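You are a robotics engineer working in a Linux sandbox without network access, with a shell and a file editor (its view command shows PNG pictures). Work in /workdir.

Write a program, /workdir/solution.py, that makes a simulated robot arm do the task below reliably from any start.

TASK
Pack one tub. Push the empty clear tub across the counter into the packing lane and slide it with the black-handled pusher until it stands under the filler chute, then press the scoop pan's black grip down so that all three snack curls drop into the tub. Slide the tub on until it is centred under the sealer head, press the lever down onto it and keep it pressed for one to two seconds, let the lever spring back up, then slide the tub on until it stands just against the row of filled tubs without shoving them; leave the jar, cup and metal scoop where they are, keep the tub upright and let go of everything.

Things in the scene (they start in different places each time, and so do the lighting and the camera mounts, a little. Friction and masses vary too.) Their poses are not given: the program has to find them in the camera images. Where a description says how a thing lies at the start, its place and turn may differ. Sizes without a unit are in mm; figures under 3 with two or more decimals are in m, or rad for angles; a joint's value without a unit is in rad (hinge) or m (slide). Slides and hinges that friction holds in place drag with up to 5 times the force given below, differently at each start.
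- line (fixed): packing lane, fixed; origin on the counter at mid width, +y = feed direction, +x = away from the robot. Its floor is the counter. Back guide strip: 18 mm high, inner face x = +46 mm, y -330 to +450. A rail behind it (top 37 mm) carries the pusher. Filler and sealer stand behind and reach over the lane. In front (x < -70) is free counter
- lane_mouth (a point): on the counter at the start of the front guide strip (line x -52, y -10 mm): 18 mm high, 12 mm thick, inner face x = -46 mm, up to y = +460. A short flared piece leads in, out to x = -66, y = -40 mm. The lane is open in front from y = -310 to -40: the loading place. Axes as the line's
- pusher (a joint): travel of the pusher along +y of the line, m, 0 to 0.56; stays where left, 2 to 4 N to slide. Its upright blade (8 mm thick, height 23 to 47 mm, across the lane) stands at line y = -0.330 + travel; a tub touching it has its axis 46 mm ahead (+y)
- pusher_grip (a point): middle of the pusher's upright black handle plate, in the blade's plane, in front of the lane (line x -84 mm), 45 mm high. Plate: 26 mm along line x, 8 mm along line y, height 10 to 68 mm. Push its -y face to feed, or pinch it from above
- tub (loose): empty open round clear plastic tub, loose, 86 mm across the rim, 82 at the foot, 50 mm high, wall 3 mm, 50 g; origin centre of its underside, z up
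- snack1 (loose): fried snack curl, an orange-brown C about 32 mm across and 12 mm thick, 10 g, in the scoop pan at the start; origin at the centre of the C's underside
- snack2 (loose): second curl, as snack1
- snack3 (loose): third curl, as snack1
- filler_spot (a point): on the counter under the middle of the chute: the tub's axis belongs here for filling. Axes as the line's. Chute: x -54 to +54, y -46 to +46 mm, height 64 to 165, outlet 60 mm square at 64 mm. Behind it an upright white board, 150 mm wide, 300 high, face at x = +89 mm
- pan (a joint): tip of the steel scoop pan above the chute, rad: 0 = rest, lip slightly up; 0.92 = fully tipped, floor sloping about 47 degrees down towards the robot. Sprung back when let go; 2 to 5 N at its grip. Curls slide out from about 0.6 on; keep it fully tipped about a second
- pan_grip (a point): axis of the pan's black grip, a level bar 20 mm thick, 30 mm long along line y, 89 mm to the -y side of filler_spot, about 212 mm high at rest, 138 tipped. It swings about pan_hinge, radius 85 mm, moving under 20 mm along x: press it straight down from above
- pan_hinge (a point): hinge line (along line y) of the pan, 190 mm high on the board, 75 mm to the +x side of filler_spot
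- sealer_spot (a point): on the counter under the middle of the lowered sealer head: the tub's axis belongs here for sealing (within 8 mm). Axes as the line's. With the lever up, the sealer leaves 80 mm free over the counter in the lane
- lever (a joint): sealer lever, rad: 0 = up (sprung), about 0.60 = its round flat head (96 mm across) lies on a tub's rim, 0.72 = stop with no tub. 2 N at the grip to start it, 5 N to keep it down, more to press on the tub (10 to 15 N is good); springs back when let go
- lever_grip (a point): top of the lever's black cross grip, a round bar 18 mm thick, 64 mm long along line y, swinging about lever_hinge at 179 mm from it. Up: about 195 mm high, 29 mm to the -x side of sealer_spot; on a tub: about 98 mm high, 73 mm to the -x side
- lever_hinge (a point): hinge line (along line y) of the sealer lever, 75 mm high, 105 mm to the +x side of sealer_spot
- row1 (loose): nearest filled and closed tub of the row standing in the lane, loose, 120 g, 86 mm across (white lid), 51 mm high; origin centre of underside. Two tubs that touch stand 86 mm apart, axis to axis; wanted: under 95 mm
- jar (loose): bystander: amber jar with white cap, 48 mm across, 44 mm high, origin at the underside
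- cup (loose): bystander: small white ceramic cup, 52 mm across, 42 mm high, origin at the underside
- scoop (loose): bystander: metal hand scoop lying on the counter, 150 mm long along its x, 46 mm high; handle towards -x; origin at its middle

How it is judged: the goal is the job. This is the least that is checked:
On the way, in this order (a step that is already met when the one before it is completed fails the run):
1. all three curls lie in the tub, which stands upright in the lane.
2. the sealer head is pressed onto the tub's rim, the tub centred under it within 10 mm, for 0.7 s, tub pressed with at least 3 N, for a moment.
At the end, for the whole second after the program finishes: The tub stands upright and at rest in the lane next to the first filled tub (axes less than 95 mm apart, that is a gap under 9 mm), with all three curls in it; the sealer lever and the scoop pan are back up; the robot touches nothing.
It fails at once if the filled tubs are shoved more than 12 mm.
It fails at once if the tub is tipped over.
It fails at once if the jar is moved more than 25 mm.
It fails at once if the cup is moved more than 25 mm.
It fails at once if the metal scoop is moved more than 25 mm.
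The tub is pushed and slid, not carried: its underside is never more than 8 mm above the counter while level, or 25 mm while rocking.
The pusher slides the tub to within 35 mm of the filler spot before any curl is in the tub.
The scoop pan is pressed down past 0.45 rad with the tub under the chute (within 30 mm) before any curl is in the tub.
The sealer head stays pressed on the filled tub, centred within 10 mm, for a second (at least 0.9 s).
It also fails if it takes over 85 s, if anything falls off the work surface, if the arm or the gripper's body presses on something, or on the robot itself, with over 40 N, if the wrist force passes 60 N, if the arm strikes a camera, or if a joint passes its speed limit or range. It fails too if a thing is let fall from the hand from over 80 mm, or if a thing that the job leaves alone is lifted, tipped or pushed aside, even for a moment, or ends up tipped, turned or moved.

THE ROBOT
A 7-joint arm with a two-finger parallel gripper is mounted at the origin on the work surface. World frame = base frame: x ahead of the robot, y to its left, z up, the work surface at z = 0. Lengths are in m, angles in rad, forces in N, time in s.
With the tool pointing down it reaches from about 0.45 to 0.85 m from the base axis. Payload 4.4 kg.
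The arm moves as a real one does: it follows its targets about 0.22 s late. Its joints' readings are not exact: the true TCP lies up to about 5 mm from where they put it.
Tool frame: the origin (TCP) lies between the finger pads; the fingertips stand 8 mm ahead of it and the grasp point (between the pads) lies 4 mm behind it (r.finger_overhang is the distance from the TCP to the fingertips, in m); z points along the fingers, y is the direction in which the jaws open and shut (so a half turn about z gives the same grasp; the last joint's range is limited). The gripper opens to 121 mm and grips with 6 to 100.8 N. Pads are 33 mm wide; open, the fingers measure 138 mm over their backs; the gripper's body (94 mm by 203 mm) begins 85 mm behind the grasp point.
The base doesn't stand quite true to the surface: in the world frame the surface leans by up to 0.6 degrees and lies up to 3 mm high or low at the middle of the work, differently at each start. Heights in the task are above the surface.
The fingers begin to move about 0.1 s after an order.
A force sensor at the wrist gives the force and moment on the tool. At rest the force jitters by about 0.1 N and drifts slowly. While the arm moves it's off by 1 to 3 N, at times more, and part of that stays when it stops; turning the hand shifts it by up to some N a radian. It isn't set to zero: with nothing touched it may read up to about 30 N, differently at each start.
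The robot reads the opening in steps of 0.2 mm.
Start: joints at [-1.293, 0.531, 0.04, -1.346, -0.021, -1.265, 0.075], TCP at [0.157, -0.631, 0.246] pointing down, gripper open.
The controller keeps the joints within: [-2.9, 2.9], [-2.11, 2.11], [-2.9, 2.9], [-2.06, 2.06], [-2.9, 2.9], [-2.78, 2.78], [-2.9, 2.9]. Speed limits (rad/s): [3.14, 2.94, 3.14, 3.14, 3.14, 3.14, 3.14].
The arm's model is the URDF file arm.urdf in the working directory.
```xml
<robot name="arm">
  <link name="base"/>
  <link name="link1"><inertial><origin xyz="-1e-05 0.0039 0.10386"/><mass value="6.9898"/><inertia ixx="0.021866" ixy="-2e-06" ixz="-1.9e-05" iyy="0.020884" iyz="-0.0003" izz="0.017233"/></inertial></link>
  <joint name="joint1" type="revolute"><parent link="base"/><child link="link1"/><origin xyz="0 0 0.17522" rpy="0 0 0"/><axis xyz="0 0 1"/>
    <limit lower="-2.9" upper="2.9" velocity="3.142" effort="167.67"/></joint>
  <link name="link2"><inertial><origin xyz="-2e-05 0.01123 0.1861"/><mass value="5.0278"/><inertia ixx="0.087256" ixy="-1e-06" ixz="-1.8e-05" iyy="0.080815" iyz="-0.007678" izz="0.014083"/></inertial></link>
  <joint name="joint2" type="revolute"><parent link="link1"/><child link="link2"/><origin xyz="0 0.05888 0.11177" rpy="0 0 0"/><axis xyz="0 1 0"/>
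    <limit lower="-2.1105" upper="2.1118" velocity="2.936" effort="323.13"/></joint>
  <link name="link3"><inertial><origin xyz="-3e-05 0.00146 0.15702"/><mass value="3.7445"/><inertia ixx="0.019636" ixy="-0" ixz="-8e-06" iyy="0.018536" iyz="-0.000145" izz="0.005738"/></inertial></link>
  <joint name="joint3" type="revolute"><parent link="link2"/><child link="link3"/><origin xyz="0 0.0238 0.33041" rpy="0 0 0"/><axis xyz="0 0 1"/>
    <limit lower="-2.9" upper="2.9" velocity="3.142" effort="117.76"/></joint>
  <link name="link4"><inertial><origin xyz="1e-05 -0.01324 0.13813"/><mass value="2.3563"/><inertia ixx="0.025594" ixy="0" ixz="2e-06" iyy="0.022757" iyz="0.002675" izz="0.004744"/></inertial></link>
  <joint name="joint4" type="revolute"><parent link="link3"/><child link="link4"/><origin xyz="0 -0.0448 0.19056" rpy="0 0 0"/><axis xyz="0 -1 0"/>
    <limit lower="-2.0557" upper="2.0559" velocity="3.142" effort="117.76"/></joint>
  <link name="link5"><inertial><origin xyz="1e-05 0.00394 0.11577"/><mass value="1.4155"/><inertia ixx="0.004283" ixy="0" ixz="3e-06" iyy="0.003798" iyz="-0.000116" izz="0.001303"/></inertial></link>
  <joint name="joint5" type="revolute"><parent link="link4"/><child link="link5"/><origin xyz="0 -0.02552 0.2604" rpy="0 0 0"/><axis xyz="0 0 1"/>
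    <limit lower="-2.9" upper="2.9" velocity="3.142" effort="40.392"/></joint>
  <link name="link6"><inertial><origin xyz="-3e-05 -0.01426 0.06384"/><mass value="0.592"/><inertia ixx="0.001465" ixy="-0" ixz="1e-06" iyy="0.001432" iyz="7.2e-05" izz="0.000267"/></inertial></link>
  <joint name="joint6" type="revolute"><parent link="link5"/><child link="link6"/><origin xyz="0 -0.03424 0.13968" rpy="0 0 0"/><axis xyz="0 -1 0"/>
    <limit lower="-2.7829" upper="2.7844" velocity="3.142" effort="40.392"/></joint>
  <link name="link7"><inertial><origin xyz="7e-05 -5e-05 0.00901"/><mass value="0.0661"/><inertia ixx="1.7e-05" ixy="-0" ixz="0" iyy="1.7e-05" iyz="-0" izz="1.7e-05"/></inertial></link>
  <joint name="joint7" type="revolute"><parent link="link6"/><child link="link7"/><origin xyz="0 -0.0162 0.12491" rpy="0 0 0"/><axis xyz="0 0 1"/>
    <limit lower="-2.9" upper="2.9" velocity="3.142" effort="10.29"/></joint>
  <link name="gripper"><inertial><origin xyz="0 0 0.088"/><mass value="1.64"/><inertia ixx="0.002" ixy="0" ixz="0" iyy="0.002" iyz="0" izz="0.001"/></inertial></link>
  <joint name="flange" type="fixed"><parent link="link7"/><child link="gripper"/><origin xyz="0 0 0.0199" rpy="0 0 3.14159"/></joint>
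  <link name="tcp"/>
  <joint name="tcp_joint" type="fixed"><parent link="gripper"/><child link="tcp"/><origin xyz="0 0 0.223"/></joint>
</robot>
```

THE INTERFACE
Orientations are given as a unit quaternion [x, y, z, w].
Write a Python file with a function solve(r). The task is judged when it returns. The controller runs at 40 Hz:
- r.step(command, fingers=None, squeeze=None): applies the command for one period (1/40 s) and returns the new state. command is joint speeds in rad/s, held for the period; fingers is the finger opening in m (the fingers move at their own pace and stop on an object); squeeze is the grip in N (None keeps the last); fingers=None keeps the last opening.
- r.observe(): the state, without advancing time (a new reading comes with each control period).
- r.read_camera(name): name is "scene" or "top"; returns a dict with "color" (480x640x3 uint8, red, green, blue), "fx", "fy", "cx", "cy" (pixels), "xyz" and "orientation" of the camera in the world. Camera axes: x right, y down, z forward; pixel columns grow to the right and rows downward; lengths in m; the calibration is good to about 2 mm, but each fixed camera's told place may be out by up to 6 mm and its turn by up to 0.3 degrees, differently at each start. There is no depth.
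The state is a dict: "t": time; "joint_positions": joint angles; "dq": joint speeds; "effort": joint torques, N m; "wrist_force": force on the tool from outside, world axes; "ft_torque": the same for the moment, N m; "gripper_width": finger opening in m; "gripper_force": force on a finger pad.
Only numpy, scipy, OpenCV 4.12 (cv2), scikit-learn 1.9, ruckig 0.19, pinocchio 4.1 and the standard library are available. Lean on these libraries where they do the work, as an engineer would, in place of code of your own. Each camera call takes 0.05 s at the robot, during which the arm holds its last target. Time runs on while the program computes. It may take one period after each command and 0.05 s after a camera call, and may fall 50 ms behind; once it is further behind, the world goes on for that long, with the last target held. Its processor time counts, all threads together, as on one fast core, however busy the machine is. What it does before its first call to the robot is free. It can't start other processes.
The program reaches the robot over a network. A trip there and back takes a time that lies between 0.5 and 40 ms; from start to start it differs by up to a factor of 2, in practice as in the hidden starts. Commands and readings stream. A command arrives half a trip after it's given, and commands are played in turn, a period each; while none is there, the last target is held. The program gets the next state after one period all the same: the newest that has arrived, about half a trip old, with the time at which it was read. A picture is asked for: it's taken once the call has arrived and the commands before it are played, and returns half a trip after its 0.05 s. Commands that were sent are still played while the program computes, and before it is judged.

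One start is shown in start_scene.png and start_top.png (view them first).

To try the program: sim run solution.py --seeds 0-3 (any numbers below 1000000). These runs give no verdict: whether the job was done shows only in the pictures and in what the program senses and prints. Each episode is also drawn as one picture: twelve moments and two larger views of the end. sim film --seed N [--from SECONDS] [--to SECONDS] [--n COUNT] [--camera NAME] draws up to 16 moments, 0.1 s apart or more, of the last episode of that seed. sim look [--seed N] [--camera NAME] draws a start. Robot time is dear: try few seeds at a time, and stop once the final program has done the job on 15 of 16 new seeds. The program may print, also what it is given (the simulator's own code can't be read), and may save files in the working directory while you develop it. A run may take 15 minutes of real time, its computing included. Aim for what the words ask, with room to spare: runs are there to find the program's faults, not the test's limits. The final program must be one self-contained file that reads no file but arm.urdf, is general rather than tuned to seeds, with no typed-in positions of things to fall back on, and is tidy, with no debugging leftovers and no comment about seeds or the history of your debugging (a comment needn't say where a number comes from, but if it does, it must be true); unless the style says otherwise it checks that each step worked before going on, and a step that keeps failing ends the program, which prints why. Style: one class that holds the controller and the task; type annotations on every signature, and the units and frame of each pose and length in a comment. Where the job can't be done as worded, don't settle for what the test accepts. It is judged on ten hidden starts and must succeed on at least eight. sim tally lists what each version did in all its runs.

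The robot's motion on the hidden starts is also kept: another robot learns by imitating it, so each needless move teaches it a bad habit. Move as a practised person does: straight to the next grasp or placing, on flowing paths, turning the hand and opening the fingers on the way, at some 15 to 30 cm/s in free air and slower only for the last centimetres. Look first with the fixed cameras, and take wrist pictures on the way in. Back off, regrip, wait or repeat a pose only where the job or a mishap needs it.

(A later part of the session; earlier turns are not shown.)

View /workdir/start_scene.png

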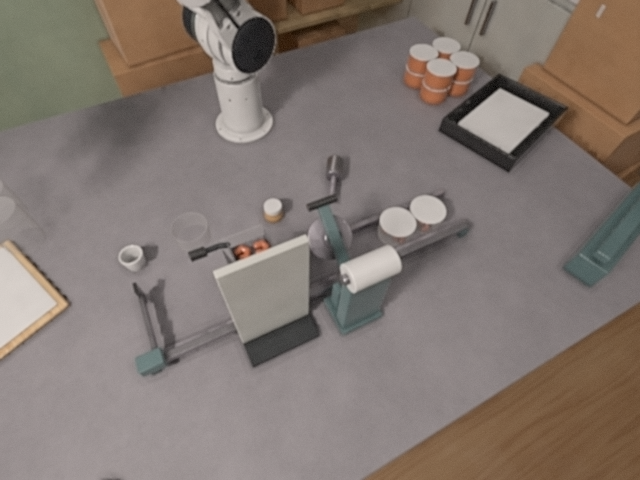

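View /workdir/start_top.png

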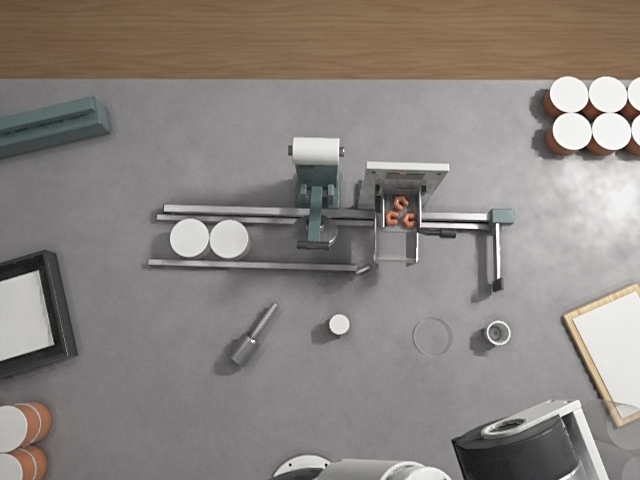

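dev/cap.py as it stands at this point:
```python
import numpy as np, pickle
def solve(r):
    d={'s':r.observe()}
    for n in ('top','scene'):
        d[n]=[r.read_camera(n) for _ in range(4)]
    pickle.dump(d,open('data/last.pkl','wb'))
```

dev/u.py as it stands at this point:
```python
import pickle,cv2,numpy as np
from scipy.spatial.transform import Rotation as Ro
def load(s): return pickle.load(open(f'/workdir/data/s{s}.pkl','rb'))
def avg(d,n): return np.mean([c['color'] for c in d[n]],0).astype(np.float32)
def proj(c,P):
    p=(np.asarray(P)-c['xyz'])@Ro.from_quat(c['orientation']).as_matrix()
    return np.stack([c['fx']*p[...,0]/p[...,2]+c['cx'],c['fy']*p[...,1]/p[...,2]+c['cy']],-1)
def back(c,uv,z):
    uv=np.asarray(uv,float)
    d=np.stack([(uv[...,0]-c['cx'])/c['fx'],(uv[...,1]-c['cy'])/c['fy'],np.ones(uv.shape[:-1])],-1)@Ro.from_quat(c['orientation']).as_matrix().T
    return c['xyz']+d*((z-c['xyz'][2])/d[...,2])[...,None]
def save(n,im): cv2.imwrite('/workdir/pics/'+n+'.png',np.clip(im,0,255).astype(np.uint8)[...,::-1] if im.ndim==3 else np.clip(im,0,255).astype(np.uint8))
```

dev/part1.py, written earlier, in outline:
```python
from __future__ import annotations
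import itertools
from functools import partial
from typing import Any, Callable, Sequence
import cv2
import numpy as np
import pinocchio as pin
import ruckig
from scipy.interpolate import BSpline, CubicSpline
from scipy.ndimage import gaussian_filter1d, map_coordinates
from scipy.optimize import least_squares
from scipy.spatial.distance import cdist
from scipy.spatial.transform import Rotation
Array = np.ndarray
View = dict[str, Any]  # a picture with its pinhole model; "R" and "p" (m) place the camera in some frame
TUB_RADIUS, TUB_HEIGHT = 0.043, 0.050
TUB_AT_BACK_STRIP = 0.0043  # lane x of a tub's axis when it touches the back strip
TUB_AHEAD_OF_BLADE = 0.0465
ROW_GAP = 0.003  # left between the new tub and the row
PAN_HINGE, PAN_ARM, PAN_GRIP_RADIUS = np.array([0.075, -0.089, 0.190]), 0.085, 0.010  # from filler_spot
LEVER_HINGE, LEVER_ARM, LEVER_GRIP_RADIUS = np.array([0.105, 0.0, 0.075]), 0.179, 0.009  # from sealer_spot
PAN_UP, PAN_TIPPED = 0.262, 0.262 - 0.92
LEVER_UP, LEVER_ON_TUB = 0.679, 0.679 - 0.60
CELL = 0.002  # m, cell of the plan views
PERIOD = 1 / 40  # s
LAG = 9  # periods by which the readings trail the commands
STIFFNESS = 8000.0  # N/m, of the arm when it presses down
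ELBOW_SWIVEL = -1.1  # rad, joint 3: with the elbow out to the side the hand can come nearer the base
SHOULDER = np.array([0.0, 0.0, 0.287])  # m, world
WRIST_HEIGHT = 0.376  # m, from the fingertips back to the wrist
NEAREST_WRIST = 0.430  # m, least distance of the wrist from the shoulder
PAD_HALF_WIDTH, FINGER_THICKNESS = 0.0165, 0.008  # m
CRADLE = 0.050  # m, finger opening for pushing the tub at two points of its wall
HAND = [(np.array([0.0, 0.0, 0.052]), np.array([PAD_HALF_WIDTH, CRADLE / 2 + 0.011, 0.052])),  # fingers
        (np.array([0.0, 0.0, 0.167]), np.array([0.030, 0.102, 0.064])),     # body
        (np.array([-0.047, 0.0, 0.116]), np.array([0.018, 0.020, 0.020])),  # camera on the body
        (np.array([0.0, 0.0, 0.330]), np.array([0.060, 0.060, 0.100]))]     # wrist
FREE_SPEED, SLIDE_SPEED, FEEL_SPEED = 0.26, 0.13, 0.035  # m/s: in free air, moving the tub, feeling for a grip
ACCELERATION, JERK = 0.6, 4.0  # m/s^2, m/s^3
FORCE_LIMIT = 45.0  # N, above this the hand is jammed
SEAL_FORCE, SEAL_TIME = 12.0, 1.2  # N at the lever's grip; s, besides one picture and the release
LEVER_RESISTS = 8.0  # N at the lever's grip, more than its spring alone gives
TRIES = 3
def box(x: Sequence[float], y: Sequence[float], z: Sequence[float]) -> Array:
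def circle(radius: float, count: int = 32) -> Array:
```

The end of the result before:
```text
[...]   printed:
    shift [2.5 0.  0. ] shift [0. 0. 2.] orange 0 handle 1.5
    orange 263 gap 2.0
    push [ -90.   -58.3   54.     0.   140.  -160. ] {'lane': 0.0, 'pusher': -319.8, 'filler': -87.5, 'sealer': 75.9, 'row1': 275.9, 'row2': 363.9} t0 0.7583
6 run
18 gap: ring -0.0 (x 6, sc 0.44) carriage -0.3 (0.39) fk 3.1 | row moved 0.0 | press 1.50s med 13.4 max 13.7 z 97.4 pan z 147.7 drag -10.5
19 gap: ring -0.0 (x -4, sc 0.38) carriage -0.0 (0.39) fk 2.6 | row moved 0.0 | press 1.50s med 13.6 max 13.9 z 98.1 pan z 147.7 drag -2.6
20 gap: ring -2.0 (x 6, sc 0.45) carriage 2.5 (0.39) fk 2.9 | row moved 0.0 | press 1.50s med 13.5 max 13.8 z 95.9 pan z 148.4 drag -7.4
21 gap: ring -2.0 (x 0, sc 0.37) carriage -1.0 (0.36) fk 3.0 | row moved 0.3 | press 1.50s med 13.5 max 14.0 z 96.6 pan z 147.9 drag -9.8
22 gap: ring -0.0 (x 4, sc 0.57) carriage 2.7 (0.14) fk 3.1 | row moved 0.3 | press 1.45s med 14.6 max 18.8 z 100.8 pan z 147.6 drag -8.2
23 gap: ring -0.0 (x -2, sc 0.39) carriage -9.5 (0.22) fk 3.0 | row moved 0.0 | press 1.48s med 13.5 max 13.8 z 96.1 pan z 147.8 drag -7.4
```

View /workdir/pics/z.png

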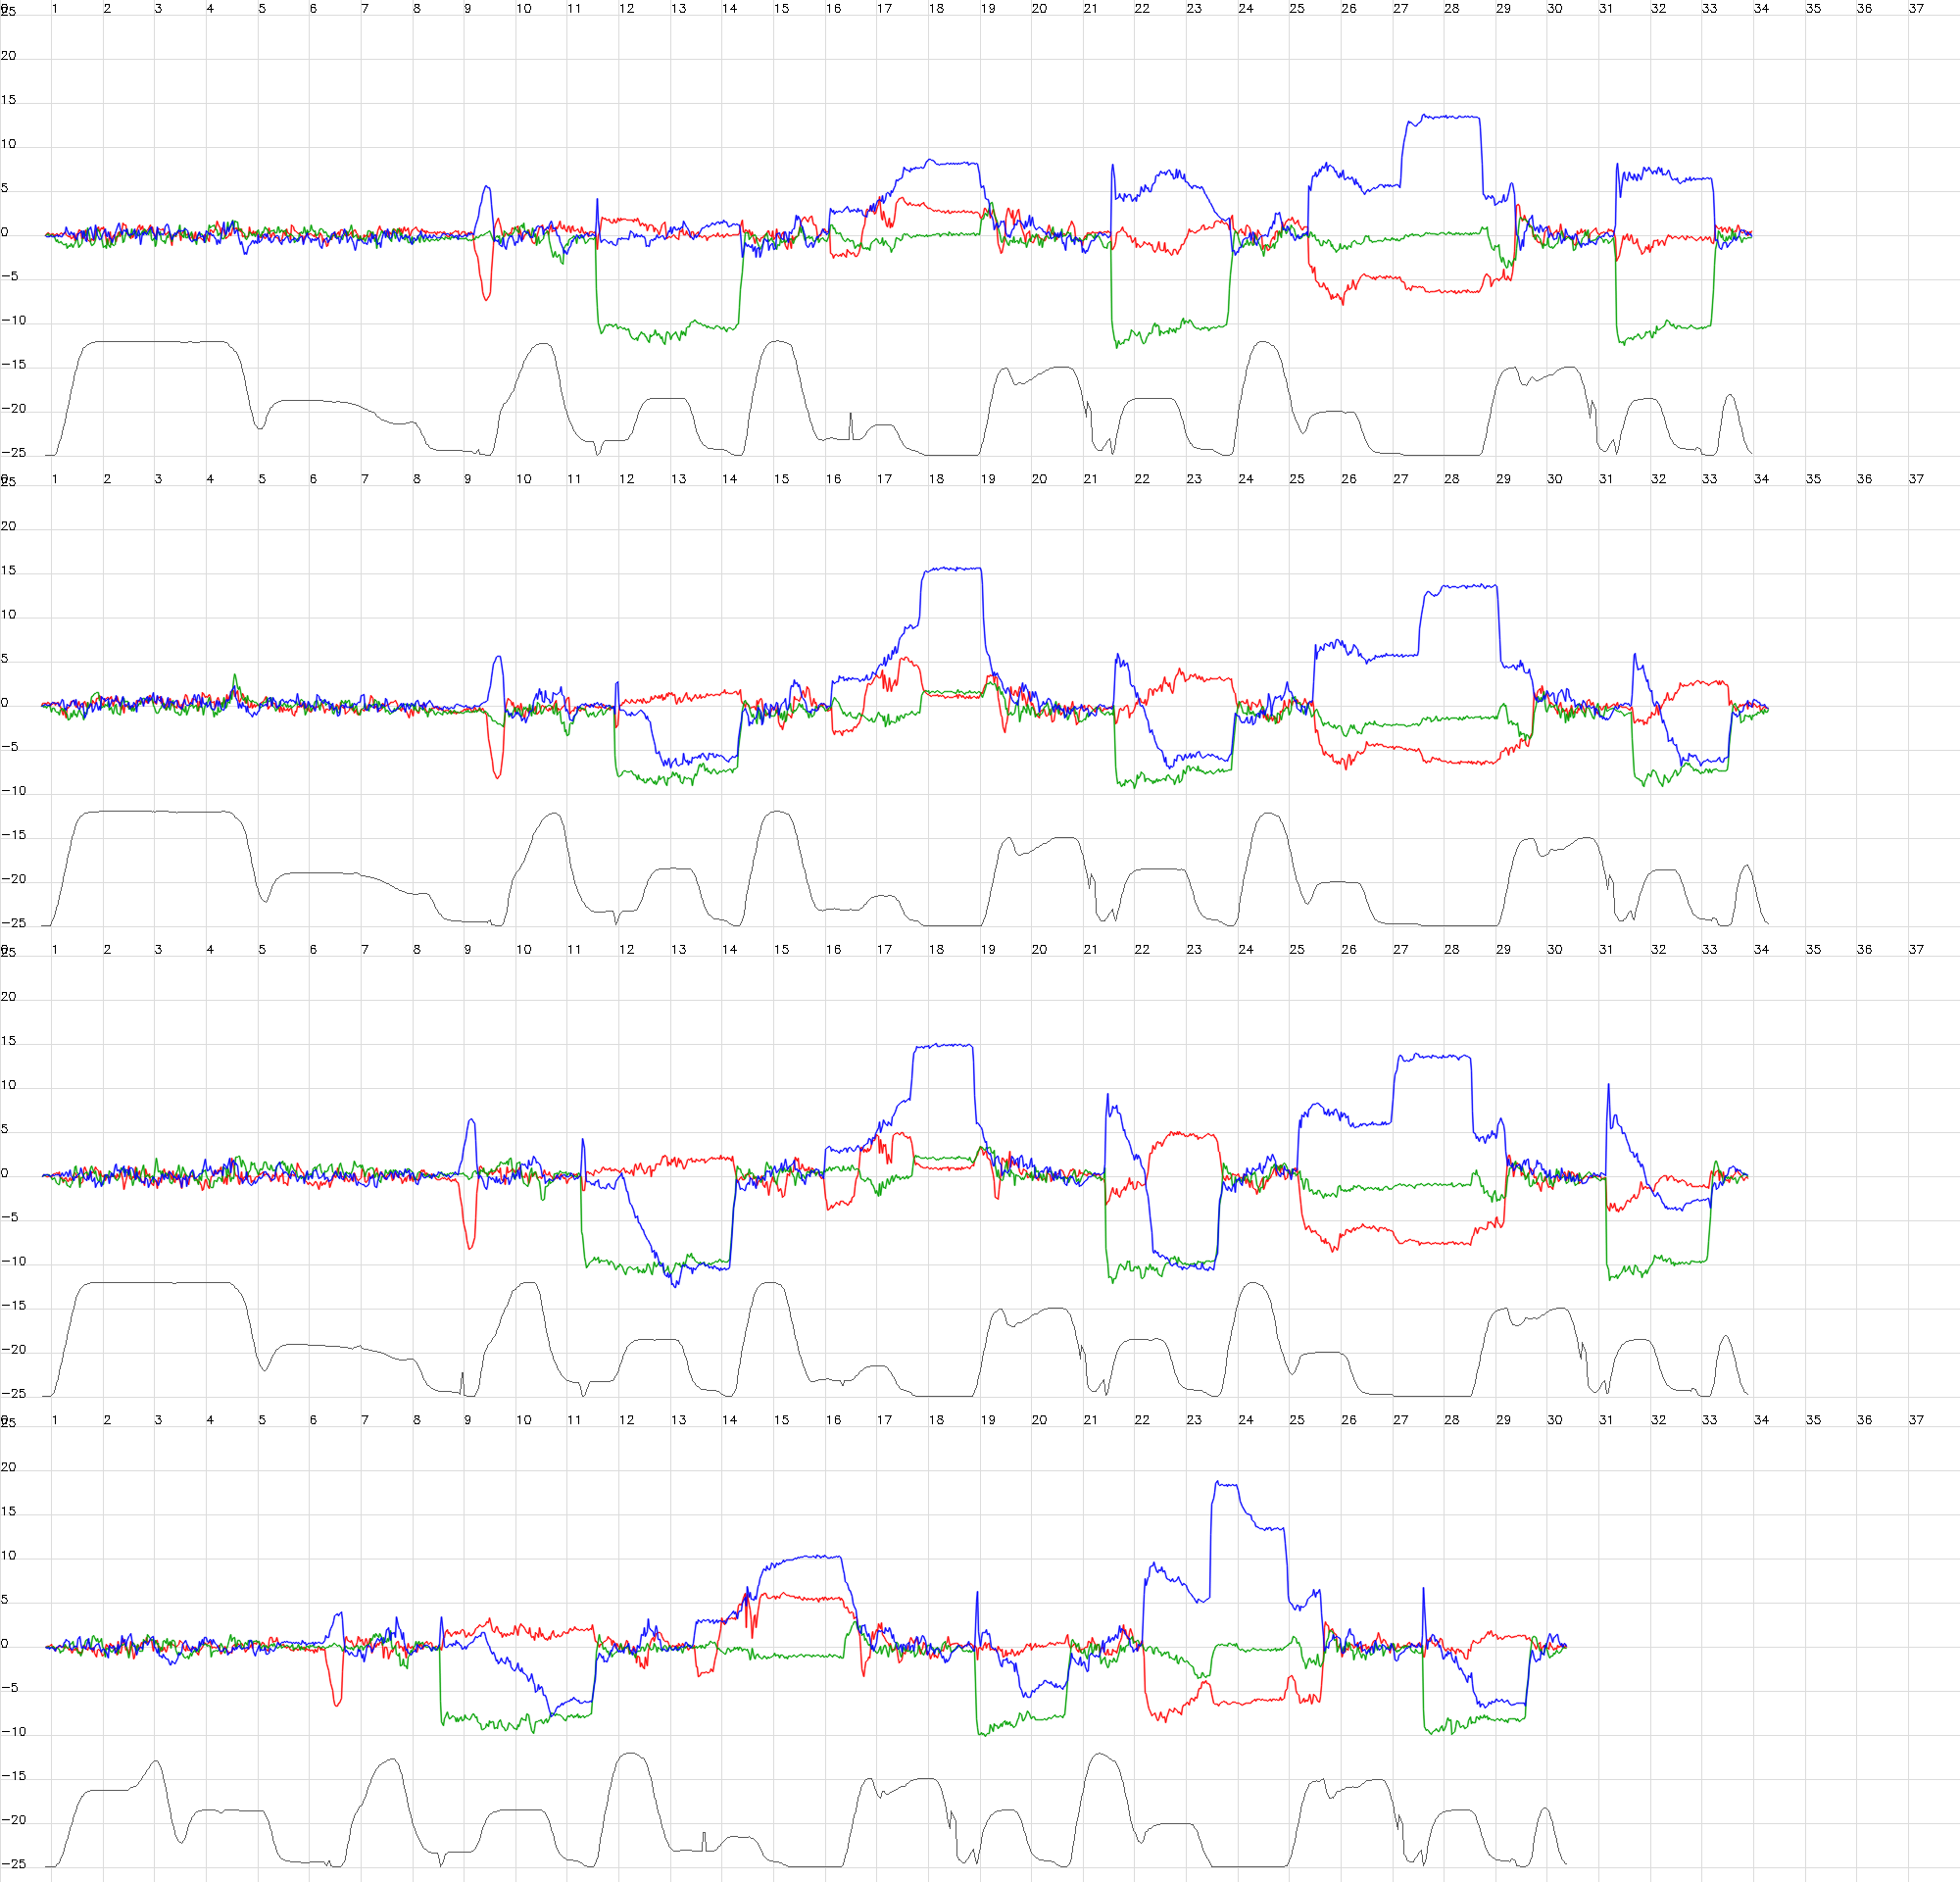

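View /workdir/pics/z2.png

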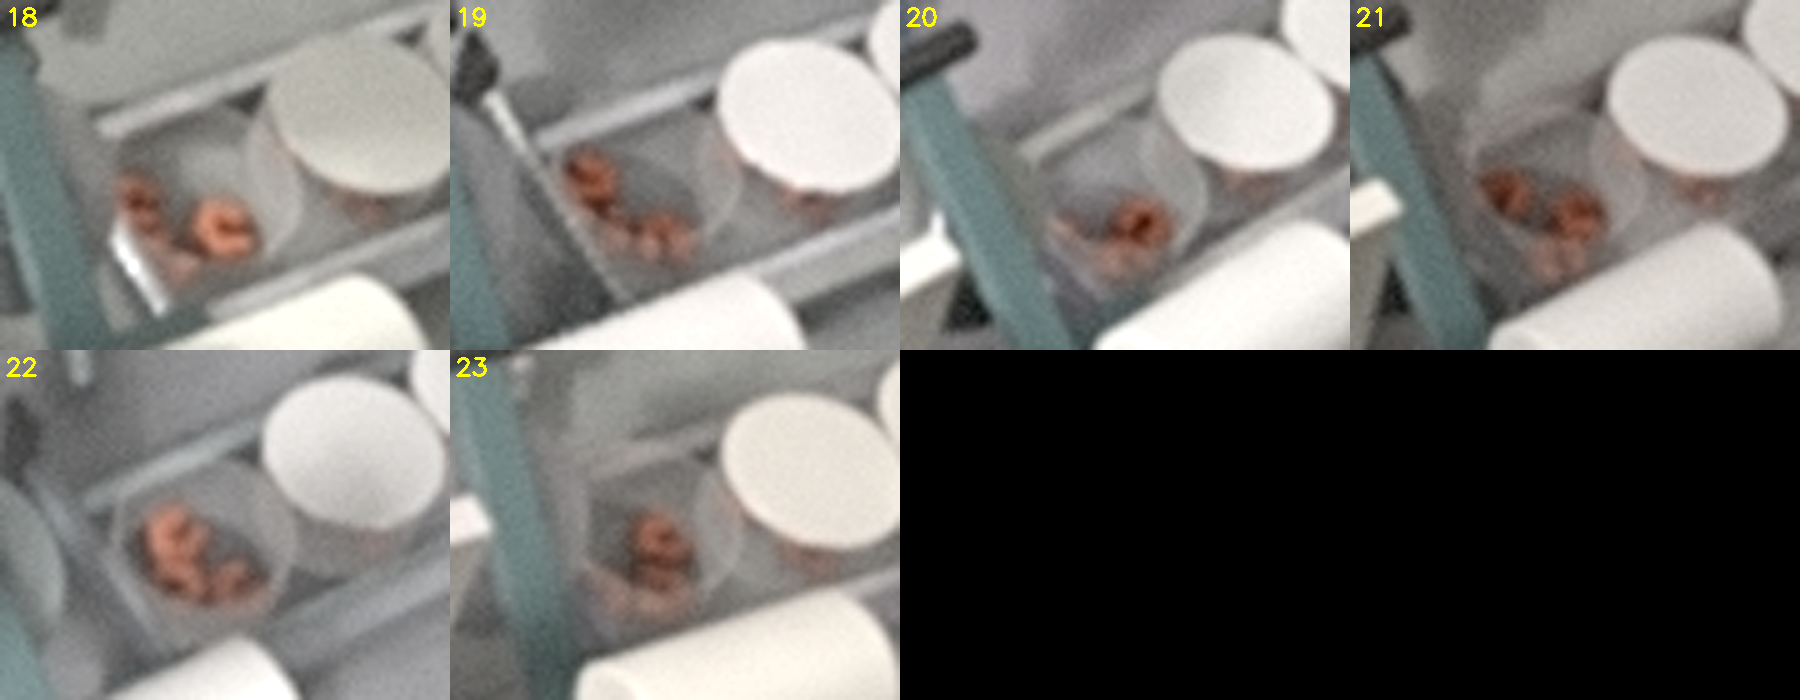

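```bash
cd /workdir; for s in $(seq 24 59); do sim run dev/cap.py --seeds $s >/dev/null; mv data/last.pkl data/s$s.pkl; done
cd dev; cat > t8.py <<'E'
from u import *
import time
from part1 import *
np.set_printoptions(suppress=True,linewidth=220)
def job(s):
    d=load(s);R=[]
    for k in (slice(0,3),slice(1,4),slice(0,1),slice(3,4)):
        V={n:make_view(d[n][k]) for n in ('top','scene')};t=time.process_time()
        lane,pl,P=fit_lane(V);t=time.process_time()-t;R.append([pl[p][1]*1e3 for p in('pusher','filler','sealer','row1','row2')])
        if len(R)==1:
            g=rough_lane(V['top'])[1];g=np.array([g[p][1]*1e3 for p in('pusher','filler','sealer','row1')])-R[0][:4]
            ag=['' .join('%d'%np.clip(10*agreement(P[n],k,pl[o[0]],np.zeros((1,3))).mean(),0,9) for k,o in OUTLINES.items()) for n in P]
            by=find_bystanders(P['top']);tub,sc=find_tub(list(P.values()),(-0.32,-0.11),(-0.40,0.20),by)
            ob=obstacle_points(pl,by)
            try: cl=(hand_clearance(plan_loading(lane,pl,tub,ob),ob).min(1)[:2]*1e3).round()
            except RuntimeError: cl='NOPLAN'
            ex=f'{(lane.translation*1e3).round()} tub{(tub*1e3).round()} r{np.linalg.norm(lane.act(np.r_[tub,0])):.2f} {sc:.2f} {cl} pots{(by[:28].reshape(2,14,2).mean(1)[:,1]*1e3).round()}'
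    R=np.array(R);r=R[0].copy();r[4]-=r[3]
    return f'{s} {t:.2f} {r.round(1)} var {np.ptp(R-R[:,:1],axis=0).max():.1f} rough {g.round()} {ag[0]} {ag[1][2:]} {ex}'
from multiprocessing import Pool
print(*Pool(4).map(job,range(60)),sep='\n')
E
export OMP_NUM_THREADS=1 OPENBLAS_NUM_THREADS=1; python3 t8.py
```

```text
0 0.25 [-314.   -88.    57.9  286.4   88.4] var 0.2 rough [-2. -3. -2. -1.] 9695985899 64877888 [531. -57.   2.] tub[-188. -312.] r0.47 0.63 [26. 20.] pots[  34. -164.]
1 0.27 [-312.8 -101.1   64.4  296.8   88.1] var 0.3 rough [ 2. -1. -0.  0.] 9675966999 35966598 [614.  38.  -2.] tub[-204. -170.] r0.45 0.66 [26. 20.] pots[  36. -304.]
2 0.40 [-316.2  -95.1   68.7  302.2   88.6] var 0.4 rough [-1.  0.  0.  1.] 9585966999 65977889 [627. -12.  -1.] tub[-172.   38.] r0.46 0.65 [21. 18.] pots[-310. -170.]
3 0.41 [-321.5 -100.4   84.9  293.4   88. ] var 0.3 rough [ 1.  0.  1. -1.] 9596996899 75978778 [590.   3.  -2.] tub[-202. -166.] r0.43 0.59 [26. 20.] pots[-308.   38.]
4 0.40 [-322.  -102.2   84.4  290.3   88. ] var 0.2 rough [ 3.  1.  1. -0.] 9595977899 74978878 [588. -34.  -1.] tub[-186. -306.] r0.49 0.65 [26. 20.] pots[-166.   32.]
5 0.40 [-311.2 -104.4   62.6  300.8   88.5] var 0.2 rough [ 2.  0.  0. -1.] 9555748999 55978788 [617.  19.  -2.] tub[-194. -174.] r0.44 0.64 [26. 20.] pots[  28. -306.]
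6 0.36 [-320.4  -95.7   58.5  291.2   88. ] var 0.2 rough [-2.  1.  0. -1.] 9384965799 65776878 [583. -22.   1.] tub[-194. -172.] r0.43 0.62 [25. 20.] pots[-304.   38.]
7 0.39 [-312.4  -89.7   58.8  290.    88.7] var 0.1 rough [ 0. -1. -1. -0.] 9596975899 65978888 [619. -51.  -1.] tub[-202. -176.] r0.46 0.63 [25. 20.] pots[-304.   22.]
8 0.39 [-319.1 -101.2   61.   281.4   87.9] var 0.2 rough [ 0.  0.  1. -0.] 9685965899 64967788 [533.  40.  -1.] tub[-184. -304.] r0.46 0.63 [26. 20.] pots[-166.   28.]
9 0.37 [-317.5  -86.4   79.   302.4   88.1] var 0.3 rough [1. 2. 3. 0.] 9586887799 45977589 [577.  43.  -1.] tub[-194. -306.] r0.49 0.75 [26. 20.] pots[-162.   36.]
10 0.43 [-327.3 -111.9   79.5  284.6   88.4] var 0.3 rough [ 0. -1. -1. -1.] 9585985899 64977788 [609. -10.  -0.] tub[-206. -172.] r0.42 0.58 [26. 20.] pots[-306.   30.]
11 0.35 [-308.7  -84.9   63.1  293.5   88. ] var 0.3 rough [ 1.  1.  1. -1.] 9595986799 75988788 [593.  -7.  -3.] tub[-180.   40.] r0.42 0.52 [21. 18.] pots[-314. -174.]
12 0.38 [-312.5 -107.    84.1  302.8   87.9] var 0.2 rough [ 1. -0.  1. -0.] 9475849999 54887588 [613. -34.  -1.] tub[-206. -164.] r0.44 0.64 [26. 20.] pots[-314.   24.]
13 0.42 [-311.   -87.5   77.7  305.    88.2] var 0.1 rough [-2. -1. -1.  0.] 9574987899 44968588 [589.  21.  -1.] tub[-188. -310.] r0.48 0.70 [26. 20.] pots[  30. -174.]
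14 0.39 [-310.3  -97.9   82.5  276.1   88. ] var 0.1 rough [-1. -1.  0. -1.] 8595898999 53957788 [529. -71.  -1.] tub[-194. -176.] r0.44 0.70 [26. 20.] pots[-316.   34.]
15 0.37 [-324.3  -89.6   65.3  283.8   88.7] var 0.3 rough [ 0. -0.  2.  1.] 9675877899 24967688 [624.  43.  -1.] tub[-182. -306.] r0.51 0.68 [26. 20.] pots[  28. -164.]
16 0.32 [-310.  -112.6   65.2  286.8   87.8] var 0.1 rough [-1. -0.  1. -1.] 9575888999 34988788 [598. -50.  -1.] tub[-170.   36.] r0.43 0.52 [14. 14.] pots[-316. -164.]
17 0.37 [-319.1 -105.5   66.8  298.9   88.4] var 0.2 rough [ 1.  0.  0. -1.] 9684956799 65878888 [541. -77.  -1.] tub[-186. -308.] r0.52 0.59 [26. 20.] pots[  24. -174.]
18 0.28 [-326.7  -99.2   72.9  278.2   88.5] var 0.2 rough [2. 1. 2. 1.] 9585857899 64947688 [632.   7.  -1.] tub[-174.   38.] r0.47 0.70 [19. 17.] pots[-176. -318.]
19 0.47 [-312.8  -94.    56.9  291.1   88.5] var 0.3 rough [ 1. -0.  0.  0.] 9575987899 55978788 [615.  17.  -2.] tub[-180.   38.] r0.45 0.58 [19. 17.] pots[-166. -306.]
20 0.21 [-323.  -109.    79.   294.4   90. ] var 0.0 rough [0. 0. 0. 0.] 9575988899 25967756 [594.  88.  -0.] tub[-178.   36.] r0.43 0.53 [13. 16.] pots[-314. -174.]
21 0.36 [-329.7  -84.1   75.9  290.3   88.1] var 0.5 rough [-2. -3. -2. -1.] 9575985699 55978688 [584.  65.   1.] tub[-172.   32.] r0.43 0.46 [23. 19.] pots[-314. -176.]
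22 0.36 [-315.4  -56.    60.2  286.9   88. ] var 0.3 rough [-3. -4. -1. -3.] 9484703899 64506888 [561. -90.  -0.] tub[-190. -316.] r0.56 0.67 [31. 21.] pots[  34. -176.]
23 0.26 [-319.9  -87.5   75.9  275.9   88. ] var 0.4 rough [1. 1. 1. 0.] 9575987799 45978888 [592.  61.   1.] tub[-174.   40.] r0.44 0.53 [20. 19.] pots[-316. -170.]
24 0.43 [-323.5  -98.7   67.1  296.    88.5] var 0.3 rough [ 2. -1. -0.  1.] 9635986899 35968889 [565.  77.  -2.] tub[-196. -312.] r0.44 0.69 [26. 20.] pots[-176.   36.]
25 0.36 [-311.2 -108.2   59.9  293.9   87.7] var 0.1 rough [4. 4. 3. 0.] 9564958999 44977788 [603. -69.  -3.] tub[-196. -310.] r0.55 0.80 [26. 20.] pots[  34. -170.]
26 0.31 [-314.9  -97.9   82.8  279.9   88.1] var 0.2 rough [4. 2. 2. 0.] 9495987899 24978789 [595.  80.  -4.] tub[-182.   36.] r0.43 0.62 [19. 16.] pots[-176. -316.]
27 0.32 [-324.8  -91.3   81.5  292.9   88.3] var 0.2 rough [-2. -1.  2.  1.] 9685925899 65868888 [612.  31.   0.] tub[-206. -168.] r0.42 0.63 [26. 21.] pots[  20. -302.]
28 0.31 [-315.1 -105.3   64.6  296.5   88.2] var 0.4 rough [-1.  0.  1.  2.] 9585976899 75877788 [593. -55.   1.] tub[-196. -300.] r0.50 0.67 [26. 20.] pots[  26. -170.]
29 0.39 [-328.6 -111.9   66.9  304.7   87.8] var 0.5 rough [5. 4. 4. 2.] 9595997899 65978788 [595.   4.  -2.] tub[-172.   24.] r0.43 0.54 [17. 16.] pots[-170. -308.]
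30 0.34 [-312.3  -87.7   73.9  278.6   87.9] var 0.1 rough [3. 3. 2. 0.] 9565637999 14978688 [616.  10.  -3.] tub[-204. -176.] r0.45 0.65 [26. 21.] pots[  26. -304.]
31 0.35 [-322.5 -113.8   70.   304.8   88.4] var 0.4 rough [-1. -1. -0. -1.] 9586977999 54978688 [632.   5.   1.] tub[-178.   22.] r0.46 0.59 [16. 15.] pots[-168. -312.]
32 0.41 [-311.4  -85.5   82.6  304.1   88. ] var 0.2 rough [-2. -2. -2. -2.] 9686958799 65978688 [619. -37.  -0.] tub[-182.   38.] r0.44 0.48 [21. 19.] pots[-306. -172.]
33 0.42 [-328.2  -74.3   58.1  287.3   88. ] var 0.2 rough [ 3. -2. -1. -1.] 9685706999 65708889 [609. -75.  -0.] tub[-180.   28.] r0.43 0.58 [23. 20.] pots[-306. -164.]
34 0.36 [-318.1  -89.7   65.4  297.    87.9] var 0.3 rough [ 0. -0. -0. -1.] 9574975899 65877888 [551. -34.  -1.] tub[-198. -306.] r0.50 0.61 [26. 20.] pots[  30. -174.]
35 0.29 [-326.  -116.3   58.9  282.2   88.3] var 0.2 rough [-3. -3. -2. -1.] 9594988799 64978788 [538. -62.   1.] tub[-196. -168.] r0.44 0.65 [26. 20.] pots[  26. -306.]
36 0.38 [-323.5  -98.9   74.2  283.5   88.1] var 0.4 rough [-1. -0.  1. -1.] 9584996999 74988889 [581. -95.   0.] tub[-192. -314.] r0.56 0.68 [26. 20.] pots[  32. -164.]
37 0.38 [-313.1  -99.    75.4  275.3   87.6] var 0.3 rough [-2. -2. -1. -2.] 9595945899 64867888 [583. -85.  -1.] tub[-186. -310.] r0.57 0.64 [26. 20.] pots[-164.   22.]
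38 0.36 [-326.8 -112.2   75.2  292.7   87.8] var 0.4 rough [-0. -2. -1. -2.] 9585888999 54938788 [558. -83.  -1.] tub[-190. -312.] r0.55 0.62 [26. 20.] pots[-164.   26.]
39 0.41 [-315.7  -91.8   62.5  299.1   88.4] var 0.1 rough [ 1. -0.  2. -0.] 9675997899 34967788 [571.  53.  -0.] tub[-184. -306.] r0.45 0.62 [26. 20.] pots[-172.   36.]
40 0.42 [-324.8  -56.8   67.6  288.6   87.7] var 0.1 rough [5. 5. 4. 1.] 9484715899 65608789 [613. -81.   0.] tub[-188. -308.] r0.54 0.61 [32. 21.] pots[  28. -172.]
41 0.35 [-322.5 -102.1   74.4  286.2   87.8] var 0.4 rough [1. 1. 2. 2.] 9574977899 45977788 [591. -16.   1.] tub[-172.   42.] r0.42 0.48 [20. 18.] pots[-166. -314.]
42 0.42 [-328.5  -86.6   65.3  280.3   88.3] var 0.3 rough [-2. -1. -1. -0.] 9485767899 45958688 [636.   6.   0.] tub[-176.   28.] r0.46 0.58 [25. 20.] pots[-172. -306.]
43 0.33 [-324.8 -108.5   83.2  275.8   88.2] var 0.2 rough [-2. -3. -1. -2.] 9695988999 64978788 [ 552. -141.    1.] tub[-190. -316.] r0.61 0.65 [26. 20.] pots[  28. -172.]
44 0.37 [-323.5  -87.3   81.5  284.5   87.9] var 0.4 rough [ 3.  2.  2. -1.] 9585997899 55978788 [586.  32.  -2.] tub[-182. -312.] r0.53 0.66 [26. 20.] pots[-168.   30.]
45 0.37 [-312.   -89.4   59.7  287.8   88. ] var 0.2 rough [-2. -3.  0. -1.] 9485975799 44877888 [605.  84.   1.] tub[-196. -300.] r0.49 0.68 [26. 20.] pots[  34. -176.]
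46 0.36 [-324.8 -111.    81.9  289.9   88. ] var 0.3 rough [4. 4. 2. 0.] 9596997899 74978778 [546. -26.  -3.] tub[-190. -316.] r0.50 0.62 [26. 20.] pots[  40. -174.]
47 0.33 [-327.  -103.4   58.2  303.9   87.8] var 0.2 rough [-1. -2. -0. -2.] 9685935899 65978789 [641. -27.  -0.] tub[-200. -168.] r0.46 0.63 [25. 20.] pots[  38. -302.]
48 0.29 [-322.   -86.1   80.2  297.2   87.8] var 0.2 rough [4. 3. 2. 0.] 9586987999 65978888 [599. -46.  -4.] tub[-188. -312.] r0.56 0.67 [26. 20.] pots[  26. -170.]
49 0.31 [-326.7 -116.4   65.7  291.8   88.7] var 0.2 rough [3. 1. 1. 1.] 9585978899 64978788 [615.  -1.  -1.] tub[-180.   24.] r0.44 0.61 [12. 14.] pots[-314. -170.]
50 0.41 [-320.8  -96.3   65.5  282.4   88.3] var 0.7 rough [ 3.  1. -1. -1.] 9685985899 64977878 [543. -49.  -2.] tub[-206. -166.] r0.43 0.67 [25. 21.] pots[-304.   34.]
51 0.40 [-318.9 -105.8   74.9  286.4   87.7] var 0.3 rough [-0.  1.  1. -2.] 9575985799 54866788 [595.  72.  -1.] tub[-190. -302.] r0.44 0.65 [26. 20.] pots[-172.   34.]
52 0.41 [-321.7  -85.4   81.1  280.9   88.1] var 0.2 rough [4. 4. 4. 1.] 9595986899 74878889 [587. -76.  -1.] tub[-192. -302.] r0.51 0.62 [26. 21.] pots[-172.   30.]
53 0.28 [-317.5  -94.2   57.7  299.3   88.2] var 0.1 rough [ 1.  0.  0. -1.] 9585996999 55978788 [587.  -0.  -1.] tub[-196. -166.] r0.45 0.63 [26. 21.] pots[-310.   40.]
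54 0.36 [-324.3 -102.2   79.1  293.4   88.2] var 0.2 rough [-1. -1. -1. -1.] 9594985899 75978888 [ 513. -118.   -0.] tub[-206. -168.] r0.42 0.62 [26. 20.] pots[  22. -306.]
55 0.28 [-316.7  -90.7   72.5  292.7   87.9] var 0.2 rough [ 2.  1. -1.  0.] 9585867799 64967588 [635. -36.  -2.] tub[-206. -164.] r0.46 0.74 [25. 20.] pots[-304.   38.]
56 0.29 [-319.7 -105.5   73.3  297.1   88.1] var 0.5 rough [-0.  0.  2. -2.] 9586987899 45978689 [619.  35.  -1.] tub[-190. -310.] r0.53 0.68 [26. 20.] pots[-172.   40.]
57 0.36 [-315.8 -110.2   79.   295.5   88. ] var 0.2 rough [ 1.  1.  0. -1.] 9596977799 74977689 [552. -69.  -1.] tub[-198. -172.] r0.42 0.63 [26. 20.] pots[  30. -316.]
58 0.41 [-325.6 -111.9   54.1  300.1   88.3] var 0.2 rough [ 3.  2.  2. -0.] 9564888899 34878687 [559.  23.  -2.] tub[-194. -310.] r0.44 0.67 [26. 20.] pots[-178.   28.]
59 0.41 [-322.7 -107.5   61.   282.7   87.8] var 0.3 rough [-0.  1. -0. -0.] 9585975999 75978889 [599. -11.  -0.] tub[-202. -160.] r0.43 0.63 [26. 20.] pots[  26. -312.]
```

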